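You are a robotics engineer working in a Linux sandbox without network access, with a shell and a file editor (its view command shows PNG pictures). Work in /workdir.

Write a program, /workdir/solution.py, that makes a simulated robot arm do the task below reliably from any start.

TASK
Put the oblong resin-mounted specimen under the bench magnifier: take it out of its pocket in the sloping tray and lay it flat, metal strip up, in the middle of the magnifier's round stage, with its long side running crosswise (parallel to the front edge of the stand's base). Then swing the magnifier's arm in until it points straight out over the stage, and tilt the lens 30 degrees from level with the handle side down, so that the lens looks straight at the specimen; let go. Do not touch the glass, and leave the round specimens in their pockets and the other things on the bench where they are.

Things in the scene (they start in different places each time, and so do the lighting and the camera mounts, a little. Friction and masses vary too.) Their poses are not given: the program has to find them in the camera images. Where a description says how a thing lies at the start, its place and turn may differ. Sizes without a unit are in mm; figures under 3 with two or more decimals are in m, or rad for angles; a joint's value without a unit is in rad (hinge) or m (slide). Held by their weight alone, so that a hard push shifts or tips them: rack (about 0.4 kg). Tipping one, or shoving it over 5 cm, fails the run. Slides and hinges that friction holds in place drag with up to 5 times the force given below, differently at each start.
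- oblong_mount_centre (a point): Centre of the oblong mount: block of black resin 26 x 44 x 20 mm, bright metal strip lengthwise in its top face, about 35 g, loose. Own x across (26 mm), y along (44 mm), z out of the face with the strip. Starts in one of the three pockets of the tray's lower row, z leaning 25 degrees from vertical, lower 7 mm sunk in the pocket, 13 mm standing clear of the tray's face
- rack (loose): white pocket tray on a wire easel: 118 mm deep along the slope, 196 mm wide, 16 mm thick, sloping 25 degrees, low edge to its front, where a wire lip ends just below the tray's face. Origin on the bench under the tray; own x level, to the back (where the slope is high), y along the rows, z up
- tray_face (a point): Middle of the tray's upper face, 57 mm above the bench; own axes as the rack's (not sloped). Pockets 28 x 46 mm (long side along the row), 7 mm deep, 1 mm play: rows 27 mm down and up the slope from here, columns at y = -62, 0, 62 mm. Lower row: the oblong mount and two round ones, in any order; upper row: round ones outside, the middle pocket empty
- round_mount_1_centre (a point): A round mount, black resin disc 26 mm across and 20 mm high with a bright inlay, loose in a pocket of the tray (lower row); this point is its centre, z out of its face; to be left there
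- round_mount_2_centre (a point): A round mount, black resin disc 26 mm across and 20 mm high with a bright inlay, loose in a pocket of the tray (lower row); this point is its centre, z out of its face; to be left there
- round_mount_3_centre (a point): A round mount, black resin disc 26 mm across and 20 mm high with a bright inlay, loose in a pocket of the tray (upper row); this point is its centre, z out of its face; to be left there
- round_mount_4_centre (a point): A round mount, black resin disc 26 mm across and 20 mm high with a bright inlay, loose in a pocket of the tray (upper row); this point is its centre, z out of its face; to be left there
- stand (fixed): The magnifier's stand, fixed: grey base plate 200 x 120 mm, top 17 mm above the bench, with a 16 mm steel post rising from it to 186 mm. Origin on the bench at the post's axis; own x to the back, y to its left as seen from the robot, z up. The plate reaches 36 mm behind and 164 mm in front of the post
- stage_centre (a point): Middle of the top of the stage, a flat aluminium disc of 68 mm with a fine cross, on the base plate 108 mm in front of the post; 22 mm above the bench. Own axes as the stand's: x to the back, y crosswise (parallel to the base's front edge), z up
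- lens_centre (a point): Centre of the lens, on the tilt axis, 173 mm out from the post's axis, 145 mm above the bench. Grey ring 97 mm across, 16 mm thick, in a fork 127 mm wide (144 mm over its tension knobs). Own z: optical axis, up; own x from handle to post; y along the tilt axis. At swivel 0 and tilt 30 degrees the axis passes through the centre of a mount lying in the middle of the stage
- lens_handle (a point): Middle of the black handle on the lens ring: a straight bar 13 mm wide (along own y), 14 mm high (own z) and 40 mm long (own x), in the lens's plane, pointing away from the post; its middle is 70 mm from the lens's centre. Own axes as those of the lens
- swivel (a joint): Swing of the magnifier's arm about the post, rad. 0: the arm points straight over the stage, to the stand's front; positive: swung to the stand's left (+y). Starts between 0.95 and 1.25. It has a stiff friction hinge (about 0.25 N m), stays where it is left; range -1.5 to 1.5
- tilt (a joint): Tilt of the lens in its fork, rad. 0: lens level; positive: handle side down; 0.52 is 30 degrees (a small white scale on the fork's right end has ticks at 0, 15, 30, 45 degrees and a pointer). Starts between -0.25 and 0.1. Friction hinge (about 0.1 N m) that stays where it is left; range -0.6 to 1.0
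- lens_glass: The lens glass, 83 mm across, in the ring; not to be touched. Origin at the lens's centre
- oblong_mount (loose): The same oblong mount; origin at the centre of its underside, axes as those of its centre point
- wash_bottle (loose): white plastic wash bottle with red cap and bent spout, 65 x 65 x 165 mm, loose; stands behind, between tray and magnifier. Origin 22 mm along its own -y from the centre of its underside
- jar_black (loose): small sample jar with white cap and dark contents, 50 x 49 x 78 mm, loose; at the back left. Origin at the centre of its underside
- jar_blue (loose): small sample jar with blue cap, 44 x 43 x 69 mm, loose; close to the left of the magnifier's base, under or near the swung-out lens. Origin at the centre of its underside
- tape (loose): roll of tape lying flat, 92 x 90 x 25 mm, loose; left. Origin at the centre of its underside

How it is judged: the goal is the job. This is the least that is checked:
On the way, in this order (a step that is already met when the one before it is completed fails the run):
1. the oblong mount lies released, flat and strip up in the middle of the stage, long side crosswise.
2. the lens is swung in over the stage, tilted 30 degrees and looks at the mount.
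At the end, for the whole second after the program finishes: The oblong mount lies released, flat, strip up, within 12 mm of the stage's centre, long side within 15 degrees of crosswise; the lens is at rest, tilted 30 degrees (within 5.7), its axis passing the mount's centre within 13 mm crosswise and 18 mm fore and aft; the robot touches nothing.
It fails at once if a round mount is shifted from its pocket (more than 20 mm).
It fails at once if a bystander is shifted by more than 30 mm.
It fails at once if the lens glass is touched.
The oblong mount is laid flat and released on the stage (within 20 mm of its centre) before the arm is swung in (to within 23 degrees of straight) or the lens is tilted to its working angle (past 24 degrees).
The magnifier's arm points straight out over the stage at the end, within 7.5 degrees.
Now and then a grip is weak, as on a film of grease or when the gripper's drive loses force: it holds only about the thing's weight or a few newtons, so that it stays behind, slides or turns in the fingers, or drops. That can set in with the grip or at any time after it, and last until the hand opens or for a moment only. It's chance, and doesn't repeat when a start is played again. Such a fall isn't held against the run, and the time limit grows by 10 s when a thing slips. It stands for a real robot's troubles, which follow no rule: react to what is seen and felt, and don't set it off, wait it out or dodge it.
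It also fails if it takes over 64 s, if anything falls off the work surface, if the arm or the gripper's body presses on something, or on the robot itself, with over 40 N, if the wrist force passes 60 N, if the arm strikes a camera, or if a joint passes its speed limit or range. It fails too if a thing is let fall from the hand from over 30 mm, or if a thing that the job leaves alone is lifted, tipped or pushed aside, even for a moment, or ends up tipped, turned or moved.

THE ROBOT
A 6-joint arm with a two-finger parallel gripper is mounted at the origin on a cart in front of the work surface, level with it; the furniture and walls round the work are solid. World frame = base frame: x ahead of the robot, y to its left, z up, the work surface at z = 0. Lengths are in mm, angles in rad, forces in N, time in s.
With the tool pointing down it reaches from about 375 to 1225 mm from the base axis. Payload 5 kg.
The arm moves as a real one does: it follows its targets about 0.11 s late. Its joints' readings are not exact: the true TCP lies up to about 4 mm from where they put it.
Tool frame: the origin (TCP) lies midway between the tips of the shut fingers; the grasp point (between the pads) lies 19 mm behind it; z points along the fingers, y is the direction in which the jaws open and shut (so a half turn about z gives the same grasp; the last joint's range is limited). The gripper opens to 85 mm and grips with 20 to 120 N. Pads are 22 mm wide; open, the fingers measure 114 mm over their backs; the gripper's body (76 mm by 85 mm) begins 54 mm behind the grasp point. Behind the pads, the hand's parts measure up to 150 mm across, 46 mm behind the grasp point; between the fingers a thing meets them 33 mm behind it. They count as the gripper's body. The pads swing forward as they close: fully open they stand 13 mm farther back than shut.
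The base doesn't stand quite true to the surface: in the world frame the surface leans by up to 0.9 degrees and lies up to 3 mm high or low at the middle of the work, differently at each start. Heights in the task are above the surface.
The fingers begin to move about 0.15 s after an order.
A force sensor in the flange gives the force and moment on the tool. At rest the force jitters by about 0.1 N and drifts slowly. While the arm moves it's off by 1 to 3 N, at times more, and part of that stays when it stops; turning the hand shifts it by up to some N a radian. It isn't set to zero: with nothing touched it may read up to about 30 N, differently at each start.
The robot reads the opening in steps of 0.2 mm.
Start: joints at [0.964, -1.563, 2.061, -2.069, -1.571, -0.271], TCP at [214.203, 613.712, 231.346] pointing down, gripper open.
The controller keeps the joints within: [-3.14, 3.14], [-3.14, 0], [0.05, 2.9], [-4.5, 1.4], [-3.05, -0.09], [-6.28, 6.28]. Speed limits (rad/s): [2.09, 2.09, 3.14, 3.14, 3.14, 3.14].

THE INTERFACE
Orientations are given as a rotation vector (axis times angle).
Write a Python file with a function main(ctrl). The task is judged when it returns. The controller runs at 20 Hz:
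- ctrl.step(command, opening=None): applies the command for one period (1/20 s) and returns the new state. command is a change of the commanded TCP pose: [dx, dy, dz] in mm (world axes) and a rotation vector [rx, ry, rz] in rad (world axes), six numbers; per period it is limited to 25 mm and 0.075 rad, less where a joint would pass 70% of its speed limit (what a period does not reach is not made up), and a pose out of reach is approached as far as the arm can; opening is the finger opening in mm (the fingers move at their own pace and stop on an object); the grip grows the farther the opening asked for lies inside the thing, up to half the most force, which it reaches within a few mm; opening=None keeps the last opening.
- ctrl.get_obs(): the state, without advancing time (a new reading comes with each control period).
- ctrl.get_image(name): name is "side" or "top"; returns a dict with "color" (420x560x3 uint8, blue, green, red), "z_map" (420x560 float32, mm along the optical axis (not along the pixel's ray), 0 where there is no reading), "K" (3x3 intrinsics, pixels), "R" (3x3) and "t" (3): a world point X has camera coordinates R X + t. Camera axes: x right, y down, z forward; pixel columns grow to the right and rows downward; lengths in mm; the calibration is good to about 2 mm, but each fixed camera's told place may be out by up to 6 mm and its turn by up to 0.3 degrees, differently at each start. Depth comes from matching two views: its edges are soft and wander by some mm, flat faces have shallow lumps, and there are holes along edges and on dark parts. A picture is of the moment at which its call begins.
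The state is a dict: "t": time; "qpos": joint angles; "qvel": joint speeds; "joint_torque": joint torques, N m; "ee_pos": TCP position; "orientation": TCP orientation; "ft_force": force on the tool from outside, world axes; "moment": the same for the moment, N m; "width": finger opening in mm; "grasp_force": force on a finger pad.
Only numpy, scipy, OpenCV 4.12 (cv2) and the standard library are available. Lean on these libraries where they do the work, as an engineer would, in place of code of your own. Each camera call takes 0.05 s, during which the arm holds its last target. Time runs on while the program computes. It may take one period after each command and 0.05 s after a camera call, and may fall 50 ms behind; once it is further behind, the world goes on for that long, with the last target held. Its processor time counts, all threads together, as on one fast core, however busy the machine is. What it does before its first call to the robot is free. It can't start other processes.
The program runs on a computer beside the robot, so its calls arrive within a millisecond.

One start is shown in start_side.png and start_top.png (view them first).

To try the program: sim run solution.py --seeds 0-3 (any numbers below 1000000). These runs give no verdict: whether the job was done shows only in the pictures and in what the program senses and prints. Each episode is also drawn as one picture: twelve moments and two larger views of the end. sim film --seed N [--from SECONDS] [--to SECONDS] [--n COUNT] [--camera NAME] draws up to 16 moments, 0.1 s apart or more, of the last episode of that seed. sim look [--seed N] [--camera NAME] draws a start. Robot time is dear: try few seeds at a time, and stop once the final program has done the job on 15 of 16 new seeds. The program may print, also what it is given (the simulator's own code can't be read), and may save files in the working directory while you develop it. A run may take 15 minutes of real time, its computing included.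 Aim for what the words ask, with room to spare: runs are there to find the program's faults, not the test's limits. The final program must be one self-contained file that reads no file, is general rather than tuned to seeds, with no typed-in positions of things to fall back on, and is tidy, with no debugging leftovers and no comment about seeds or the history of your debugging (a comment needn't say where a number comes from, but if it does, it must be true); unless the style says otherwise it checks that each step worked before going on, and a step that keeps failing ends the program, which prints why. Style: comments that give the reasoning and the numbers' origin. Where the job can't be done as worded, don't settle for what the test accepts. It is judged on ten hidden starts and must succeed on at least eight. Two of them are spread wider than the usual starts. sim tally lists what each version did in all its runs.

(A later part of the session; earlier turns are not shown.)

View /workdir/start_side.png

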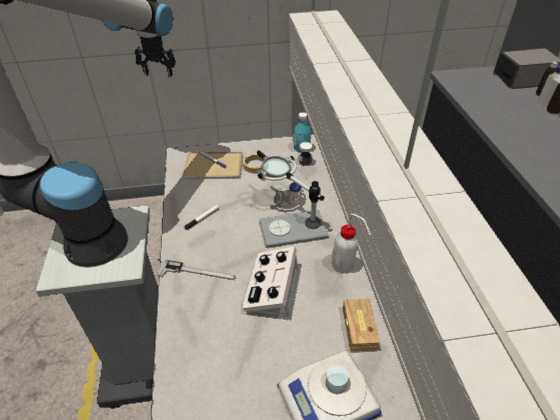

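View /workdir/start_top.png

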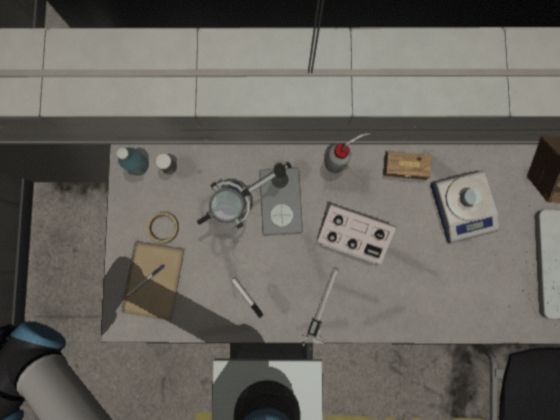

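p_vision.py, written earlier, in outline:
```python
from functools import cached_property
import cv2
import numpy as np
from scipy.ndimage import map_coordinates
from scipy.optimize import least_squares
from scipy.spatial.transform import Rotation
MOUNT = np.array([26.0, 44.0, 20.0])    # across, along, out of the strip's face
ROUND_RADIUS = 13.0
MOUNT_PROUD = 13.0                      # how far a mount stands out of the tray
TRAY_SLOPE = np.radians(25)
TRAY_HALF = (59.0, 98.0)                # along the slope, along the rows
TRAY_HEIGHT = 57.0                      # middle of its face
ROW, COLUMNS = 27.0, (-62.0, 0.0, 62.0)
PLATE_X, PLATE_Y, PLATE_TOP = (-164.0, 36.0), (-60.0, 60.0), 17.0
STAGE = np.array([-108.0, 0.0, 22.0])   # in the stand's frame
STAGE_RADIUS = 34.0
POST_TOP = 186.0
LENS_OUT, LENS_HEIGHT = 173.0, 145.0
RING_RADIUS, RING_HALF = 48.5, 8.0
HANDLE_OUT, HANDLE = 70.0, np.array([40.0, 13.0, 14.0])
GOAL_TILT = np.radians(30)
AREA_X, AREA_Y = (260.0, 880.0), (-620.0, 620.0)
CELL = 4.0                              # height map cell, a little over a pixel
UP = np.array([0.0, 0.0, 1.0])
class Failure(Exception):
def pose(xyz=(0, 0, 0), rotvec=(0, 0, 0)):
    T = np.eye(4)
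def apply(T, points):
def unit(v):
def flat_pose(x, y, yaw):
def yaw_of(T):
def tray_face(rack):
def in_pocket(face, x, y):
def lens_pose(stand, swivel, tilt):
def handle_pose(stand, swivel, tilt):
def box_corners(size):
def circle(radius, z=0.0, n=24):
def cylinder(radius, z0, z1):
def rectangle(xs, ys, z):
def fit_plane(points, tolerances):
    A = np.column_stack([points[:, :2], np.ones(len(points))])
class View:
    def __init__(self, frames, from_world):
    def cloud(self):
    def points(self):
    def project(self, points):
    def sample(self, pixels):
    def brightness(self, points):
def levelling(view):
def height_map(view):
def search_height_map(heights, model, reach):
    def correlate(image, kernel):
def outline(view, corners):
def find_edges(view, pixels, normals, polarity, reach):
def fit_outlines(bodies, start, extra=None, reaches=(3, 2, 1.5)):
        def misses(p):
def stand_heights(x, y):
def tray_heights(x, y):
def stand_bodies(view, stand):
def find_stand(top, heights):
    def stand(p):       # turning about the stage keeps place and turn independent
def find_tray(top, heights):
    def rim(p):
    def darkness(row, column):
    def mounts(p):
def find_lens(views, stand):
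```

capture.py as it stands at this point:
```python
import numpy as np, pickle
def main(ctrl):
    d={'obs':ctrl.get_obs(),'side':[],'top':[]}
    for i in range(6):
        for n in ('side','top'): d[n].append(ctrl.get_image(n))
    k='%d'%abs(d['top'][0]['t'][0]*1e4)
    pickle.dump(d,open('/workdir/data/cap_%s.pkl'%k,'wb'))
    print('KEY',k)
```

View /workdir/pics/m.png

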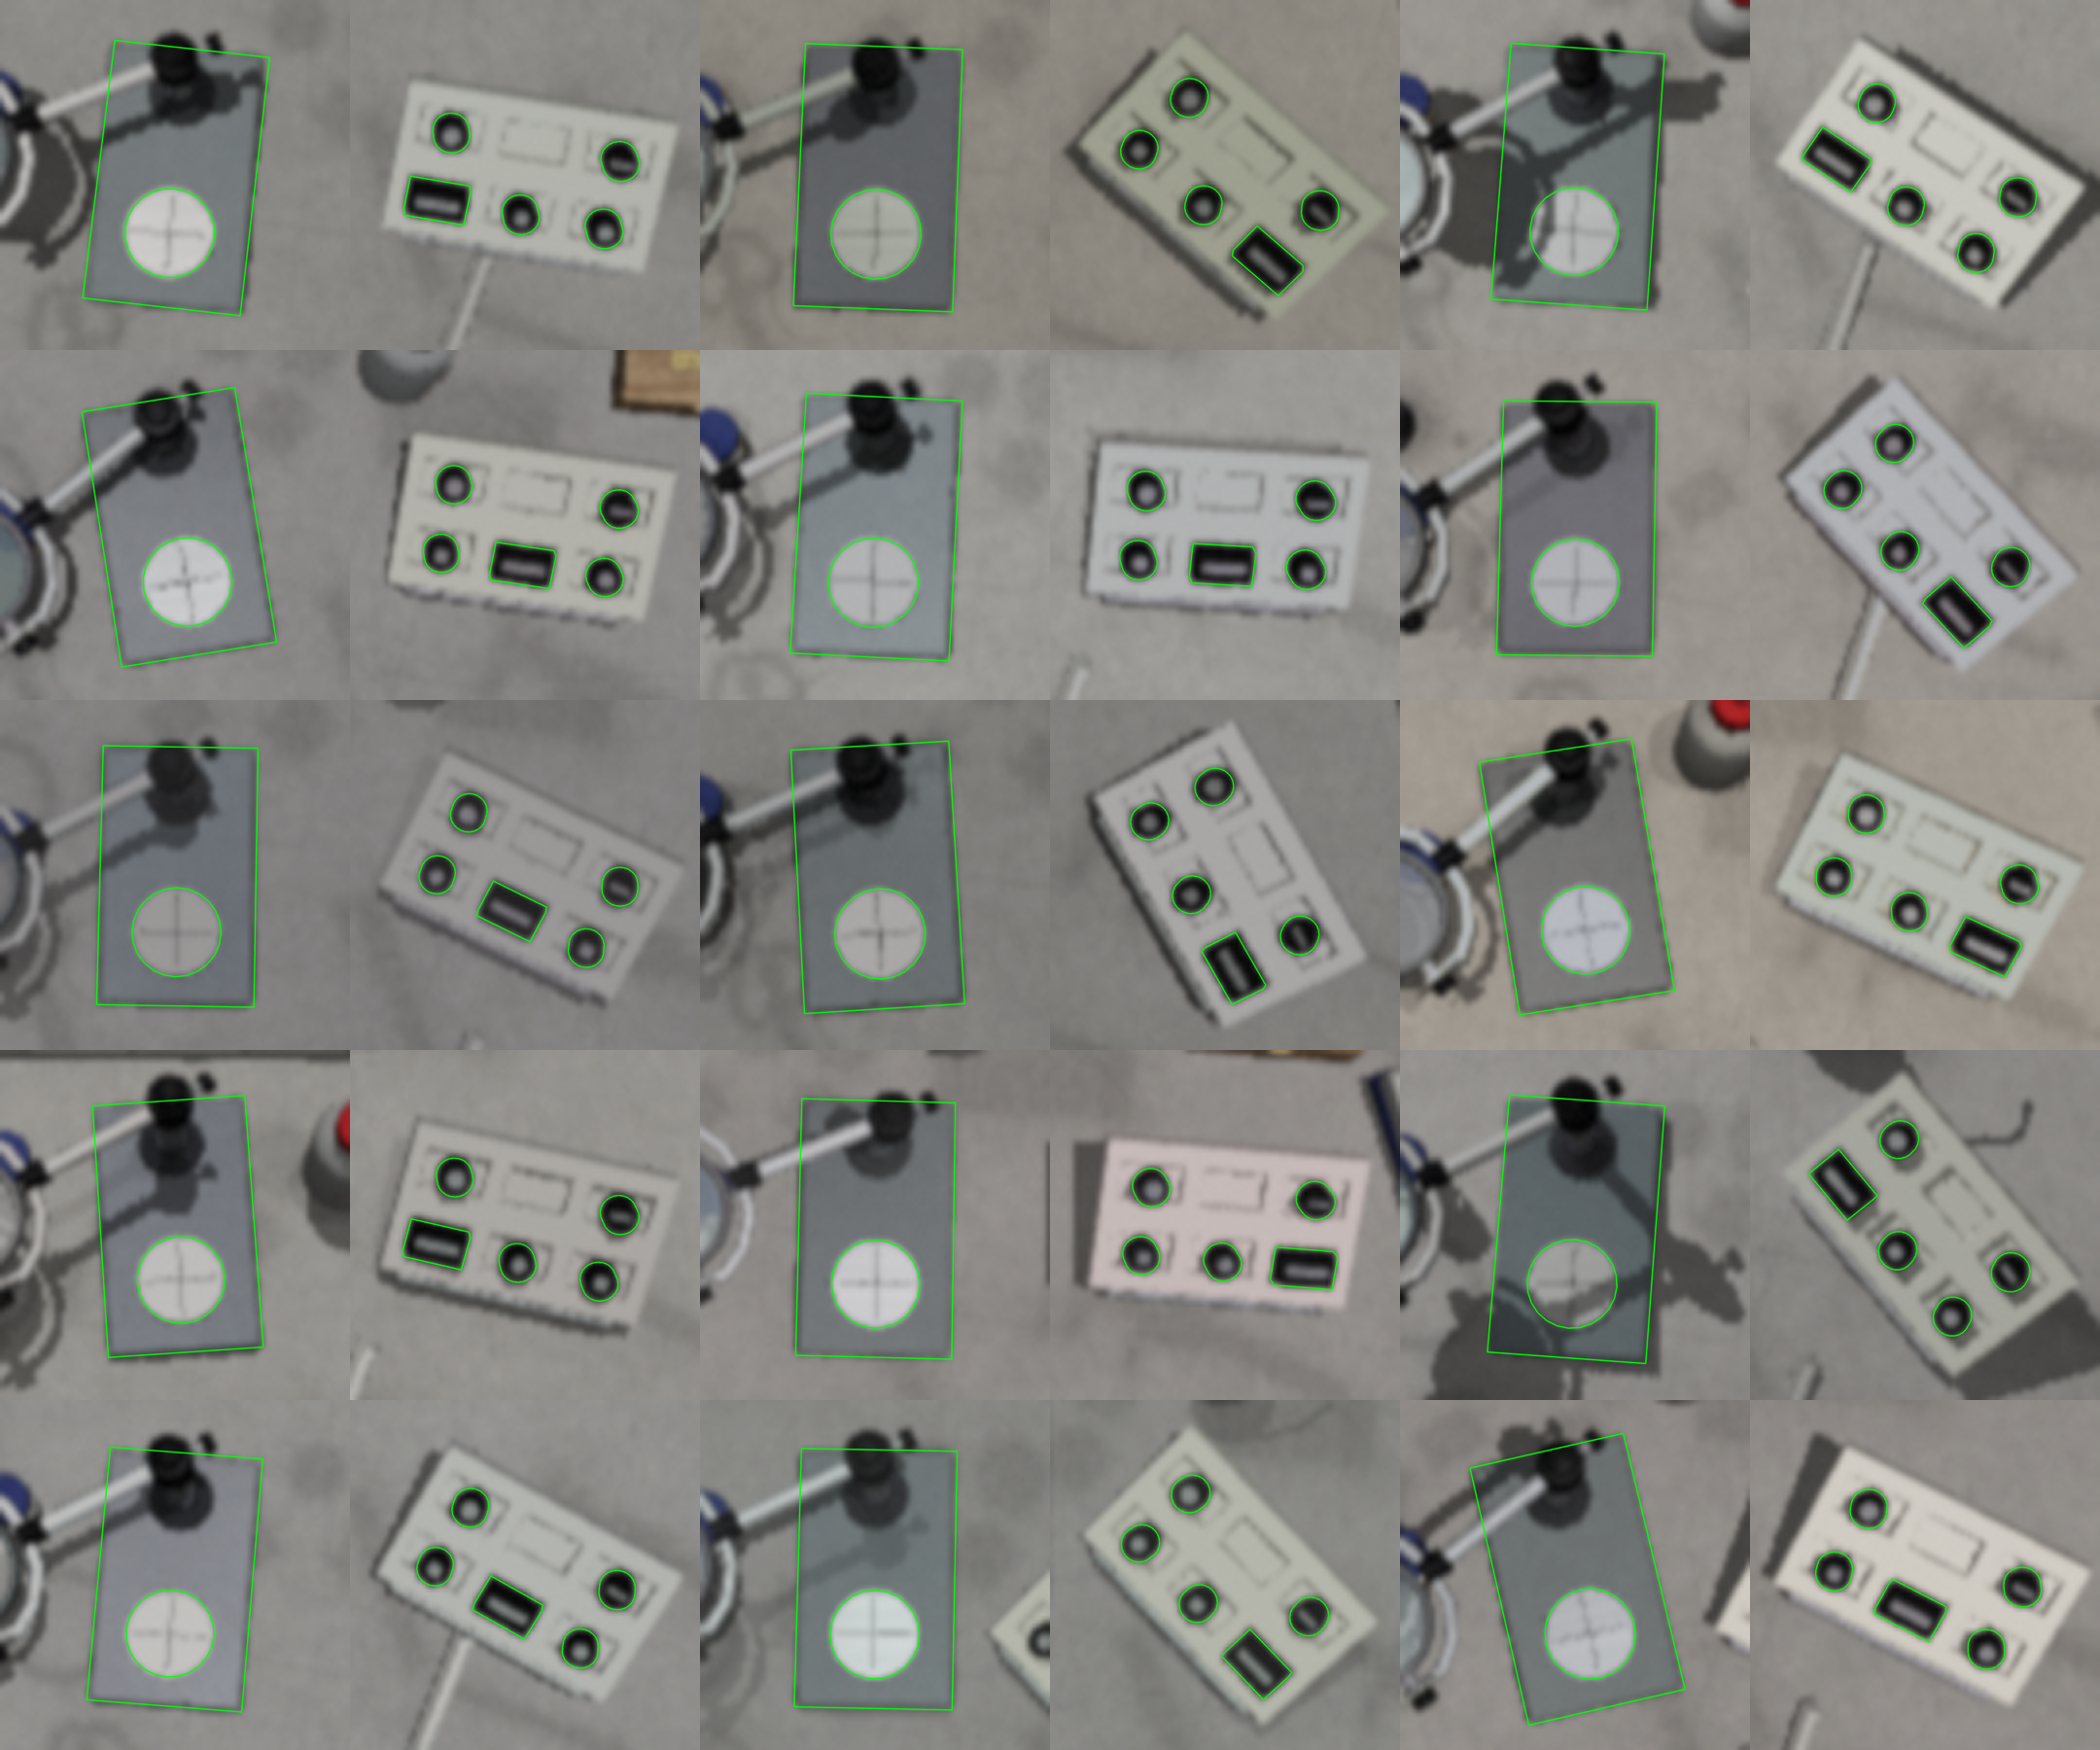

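```bash
cd /workdir; cat > t2.py <<'E'
import pickle,time,sys,io,contextlib
from p_vision import *
np.set_printoptions(suppress=True,linewidth=200,precision=2)
acc={}
for s in range(16):
    d=pickle.load(open(f'data/s{s}.pkl','rb'))
    V={};L={}
    for n in('top','side'):
        L[n]=levelling(View(d[n],np.eye(4)));V[n]=View(d[n],L[n])
    top,side=V['top'],V['side'];h=height_map(top)
    with contextlib.redirect_stdout(io.StringIO()):
        st=find_stand(top,h);face,m,b=find_tray(top,h)
    p1,q1=fit_outlines(lambda p:stand_bodies(side,pose((*p,0))@st)[:1],(0,0),reaches=(6,3,2,1.5))
    side=View(d['side'],pose((*-p1,0))@L['side'])
    p2,q2=fit_outlines(lambda p:[(side,c+(*p,0),1) for _,c,_ in b],(0,0),reaches=(6,3,2,1.5))
    p3,q=fit_outlines(lambda p:[(side,apply(face,rectangle(*[(-h,h) for h in TRAY_HALF],0))+(*p,0),0)],p2)
    # scale of tray in top
    p4,q=fit_outlines(lambda p:[(top,apply(face,rectangle(*[(-h*k,h*k) for h,k in zip(TRAY_HALF,p[2:])],0))+(*p[:2],0),-1)],(0,0,1,1))
    out=[]
    for v in(top,side):
        p=apply(np.linalg.inv(face),v.points);k=(abs(p[:,0]-27)<20)&(abs(p[:,1])<30)&(abs(p[:,2])<15);out.append(np.median(p[k,2]))
        k=(abs(p[:,0])<50)&(abs(p[:,1])<90)&(abs(p[:,2])<15)&(abs(abs(p[:,1])-31)<8);out.append(np.median(p[k,2]))
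        p=apply(np.linalg.inv(st),v.points);k=(np.hypot(p[:,0]+108,p[:,1])<25)&(p[:,2]<40);out.append(np.median(p[k,2])-22)
    print(s,p2,p3,p4[2:]*100,np.array(out))
    for n,v in(('top',top),('side',side)):
        for nm,T in(('st',st@pose((-64,0,0))),('tr',face@pose((0,0,0),(0,TRAY_SLOPE,0))@pose((0,0,-57)))):
            p=apply(np.linalg.inv(T),v.points);acc.setdefault((nm,n),[]).append(p[(abs(p[:,:2])<140).all(1)])
R=[]
for k,p in acc.items():
    p=np.vstack(p);bins=[np.arange(-130,131,2.)]*2
    h=np.histogram2d(p[:,0],p[:,1],bins,weights=p[:,2])[0]/np.maximum(np.histogram2d(p[:,0],p[:,1],bins)[0],1)
    im=cv2.resize(cv2.applyColorMap(np.clip(h/(30 if k[0]=='st' else 90)*255,0,255).astype(np.uint8),cv2.COLORMAP_TURBO),None,fx=4,fy=4,interpolation=0)
    a,b=(100,60) if k[0]=='st' else (53.5,98)
    cv2.rectangle(im,(int(260-2*b),int(260-2*a)),(int(260+2*b),int(260+2*a)),(255,255,255));R.append(im)
cv2.imwrite('pics/m.png',np.hstack(R))
E
OMP_NUM_THREADS=1 python3 t2.py
```

View /workdir/pics/m.png

```text
0 [ 0.99 -2.36] [ 1.44 -0.73] [100.85 100.04] [-5.26 -2.23 -0.18 -6.92 -1.4  -0.05]
1 [-2.   -1.81] [ 0.07 -1.62] [102.78  99.85] [-4.87 -1.48 -2.5  -3.66 -1.43  0.29]
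2 [ 0.78 -0.89] [1.23 0.17] [101.23 100.3 ] [-3.91 -0.42  0.68 -3.33 -0.78 -1.46]
3 [-1.45 -2.85] [-0.71 -0.83] [101.35  99.87] [-5.27 -1.58 -0.25 -3.84 -0.48 -0.05]
4 [ 1.3 -5.2] [ 1.55 -2.83] [101.48  99.65] [-4.31 -1.44 -0.75 -4.75 -0.35  1.98]
5 [-0.53 -5.05] [-0.56 -4.51] [101.75  99.69] [-6.74 -1.61 -1.44 -5.64 -3.39 -2.17]
6 [-1.15 -3.67] [-0.47 -1.77] [102.73  99.01] [-6.73 -1.34  0.18 -2.21 -0.41 -0.87]
7 [-1.   -5.16] [-0.18 -4.56] [103.24  99.73] [-4.77 -1.22  0.57 -4.73 -2.32 -0.12]
8 [-1.09 -3.47] [-0.51 -2.26] [102.61  99.32] [-3.93 -1.79  0.9  -5.51 -2.28  0.46]
9 [ 2.83 -3.77] [ 3.37 -2.05] [103.05  99.47] [-5.18 -1.63  0.84 -6.31 -2.09 -0.15]
10 [ 0.8  -3.57] [ 1.18 -1.52] [100.61 100.09] [-5.29 -1.78 -0.65 -5.31 -1.69 -0.92]
11 [ 1.55 -0.84] [ 1.48 -0.  ] [102.15 100.22] [-4.89 -1.86 -0.14 -2.3  -0.44 -1.54]
12 [ 2.66 -4.88] [ 3.31 -3.36] [102.53  99.89] [-7.02 -2.25  0.26 -4.17 -1.39  0.69]
13 [-0.43 -1.96] [ 0.05 -0.95] [103.23  99.86] [-4.43 -1.28 -0.68 -2.32  0.32  1.99]
14 [-0.6  -3.22] [-0.17 -1.28] [100.48 100.3 ] [-4.45 -1.35 -2.17 -3.66 -0.03 -1.64]
15 [-1.65 -3.81] [-0.59 -2.3 ] [103.44  99.97] [-4.86 -1.51 -0.22 -4.75 -1.24 -0.5 ]
```

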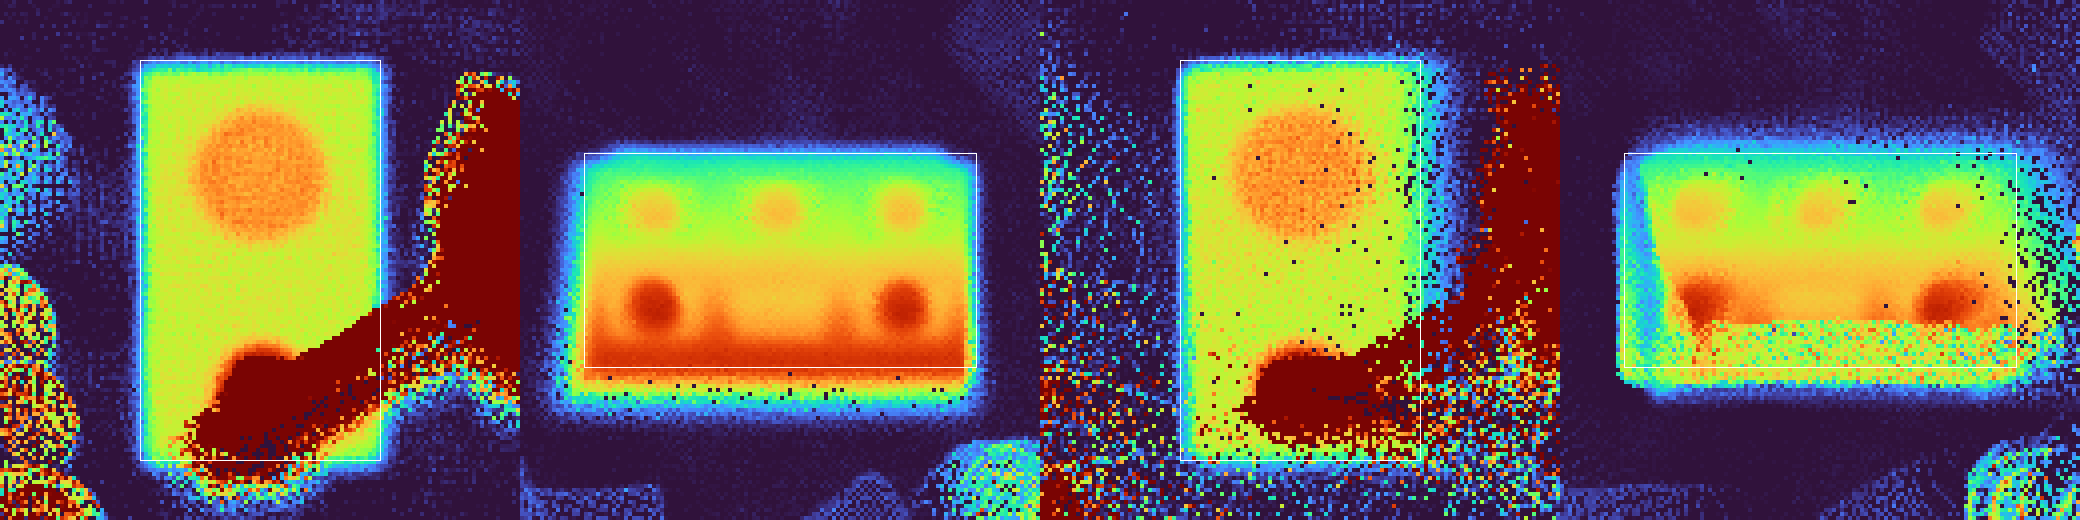

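```bash
cd /workdir; cat > e1_tail.py <<'E'
import pickle
def main(ctrl):
    np.set_printoptions(suppress=True,linewidth=200,precision=2)
    d={n:[ctrl.get_image(n) for i in range(5)] for n in('top','side')}
    L=levelling(View(d['top'],np.eye(4)));top=View(d['top'],L);h=height_map(top)
    st=find_stand(top,h);face,m,b=find_tray(top,h)
    W=np.linalg.inv(L)
    o=ctrl.get_obs();cmd=[pose(o['ee_pos'],o['orientation'])];log=[]
    def go(T,op=None):
        c=cmd[0];o=ctrl.step(np.r_[T[:3,3]-c[:3,3],Rotation.from_matrix(T[:3,:3]@c[:3,:3].T).as_rotvec()],op);cmd[0]=T;log.append((T,o));return o
    def move(T,op=None,v=350,w=1.1,wait=6):
        a=cmd[0];dp=T[:3,3]-a[:3,3];r=Rotation.from_matrix(T[:3,:3]@a[:3,:3].T).as_rotvec()
        n=int(max(np.linalg.norm(dp)/v*1.57,np.linalg.norm(r)/w*1.57,.4)*20)+1
        for i in range(1,n+1):
            s=(1-np.cos(np.pi*i/n))/2;P=pose((0,0,0),r*s)@a;P[:3,3]=a[:3,3]+dp*s;go(P,op)
        for i in range(wait):o=go(T)
        return o
    def tool(p,z,y):
        z=unit(np.array(z,float));y=np.array(y,float);y=unit(y-z*(y@z));T=np.eye(4);T[:3,:3]=np.column_stack([np.cross(y,z),y,z]);T[:3,3]=p;return T
    d['shots']=[]
    move(tool((350,450,270),(0,0,-1),(1,0,0)),0,wait=0)
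    for T,op in ((tool((450,-100,180),(0,-.7,-.7),(1,0,0)),0),(tool((450,-100,180),(0,-.7,-.7),(1,0,0)),40),(tool((480,-60,170),(.5,-.5,-.7),(1,1,0)),0)):
        o=move(T,op,wait=10);print(o['t'],o['ee_pos']-T[:3,3],o['qpos'],o['width'])
        d['shots'].append((o,{n:[ctrl.get_image(n) for i in range(2)] for n in('top','side')}))
    def touch(p,dirn,y):
        T=W@st@tool(p,(0,0,-1),y);U=T.copy();U[2,3]+=30
        move(U,wait=0);o=move(T,wait=5);f0=o['ft_force'];u=(W@st)[:3,:3]@dirn
        tr=[]
        for i in range(80):
            T=T.copy();T[:3,3]+=u*.5;o=go(T);f=-(o['ft_force']-f0)@u
            tr.append(np.r_[apply(np.linalg.inv(W@st),o['ee_pos']),f])
            if f>5:break
        for i in range(3):
            o=go(T);tr.append(np.r_[apply(np.linalg.inv(W@st),o['ee_pos']),-(o['ft_force']-f0)@u])
        print(np.array(tr[-8:]));d.setdefault('touch',[]).append(np.array(tr))
        T=T.copy();T[:3,3]-=u*5;move(T,wait=0);T=T.copy();T[2,3]+=40;move(T,wait=0)
    touch((-108,0,36),(0,0,-1),(1,0,0))
    touch((-135,-88,10),(0,1,0),(1,0,0))
    touch((-190,-20,10),(1,0,0),(1,0,0))
    touch((-150,88,10),(0,-1,0),(1,0,0)) if False else None
    d['log']=log
    k='%d'%abs(d['top'][0]['t'][0]*1e4)
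    pickle.dump(d,open('/workdir/data/cap_%s.pkl'%k,'wb'));print('KEY',k)
E
cat p_vision.py e1_tail.py > e1.py; sim run e1.py --seeds 0-1 | tee o.txt; awk '/^seed/{s=$2;sub(":","",s)} /KEY/{system("mv data/cap_"$2".pkl data/e"s".pkl")}' o.txt
cat > v3.py <<'E'
import pickle
from p_vision import *
R=[]
for s in (0,1):
    d=pickle.load(open(f'data/e{s}.pkl','rb'))
    for n in('top','side'):
        r=[]
        for o,im in d['shots']:
            v=View(im[n],np.eye(4));c=v.project(o['ee_pos']).round().astype(int)
            a=cv2.resize(v.colour[c[1]-45:c[1]+25,c[0]-50:c[0]+30].astype(np.uint8),None,fx=7,fy=7,interpolation=cv2.INTER_CUBIC)
            cv2.circle(a,(353,318),3,(0,0,255),-1);r.append(a)
        R.append(np.hstack(r))
cv2.imwrite('pics/m.png',np.vstack(R))
E
python3 v3.py
```

View /workdir/pics/m.png

```text
seed 0: stopped at 1.87 s: the program stopped with an error, or used up its computing time (1.87 s, 0.38 s of it while the program computed)
  peaks (forces smoothed over 0.04 s; joint_speed as a share of its limit): {'wrist_N': 1.45, 'joint_speed': 0.34}
  printed:
    Traceback (most recent call last):
      File "/workdir/e1.py", line 377, in main
        move(tool((350,450,270),(0,0,-1),(1,0,0)),0,wait=0)
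        ~~~~^^^^^^^^^^^^^^^^^^^^^^^^^^^^^^^^^^^^^^^^^^^^^^^
      File "/workdir/e1.py", line 373, in move
        return o
               ^
    UnboundLocalError: cannot access local variable 'o' where it is not associated with a value
    stand [566.    62.    -0.1    3.53] [560.97  61.95  -0.11] 0.6335078534031413
    tray [ 478.   -230.     -0.21    9.69] [ 469.67 -226.16   -0.16] 0.9930555555555556 [ 469.67 -225.32   -0.17   -0.03   -0.11   -0.14   -0.31] 1.0 [96, 97, 34]
seed 1: stopped at 1.73 s: the program stopped with an error, or used up its computing time (1.73 s, 0.23 s of it while the program computed)
  peaks (forces smoothed over 0.04 s; joint_speed as a share of its limit): {'wrist_N': 1.45, 'joint_speed': 0.34}
  printed:
    Traceback (most recent call last):
      File "/workdir/e1.py", line 377, in main
        move(tool((350,450,270),(0,0,-1),(1,0,0)),0,wait=0)
        ~~~~^^^^^^^^^^^^^^^^^^^^^^^^^^^^^^^^^^^^^^^^^^^^^^^
      File "/workdir/e1.py", line 373, in move
        return o
               ^
    UnboundLocalError: cannot access local variable 'o' where it is not associated with a value
    stand [514.    34.    -0.1    3.92] [508.42  31.32  -0.06] 0.78125
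    tray [ 462.   -350.     -0.73    9.17] [ 460.08 -343.17   -0.75] 0.782312925170068 [ 461.06 -342.     -0.74   -0.29   -0.42   -0.75   -0.96] 0.847457627118644 [24, 81, 84]
seed 0 drawn, picture: /workdir/pics/film_18_0.png
seed 1 drawn, picture: /workdir/pics/film_18_1.png
2 run
Traceback (most recent call last):
  File "/workdir/v3.py", line 5, in <module>
    d=pickle.load(open(f'data/e{s}.pkl','rb'))
                  ~~~~^^^^^^^^^^^^^^^^^^^^^^^
FileNotFoundError: [Errno 2] No such file or directory: 'data/e0.pkl'
```

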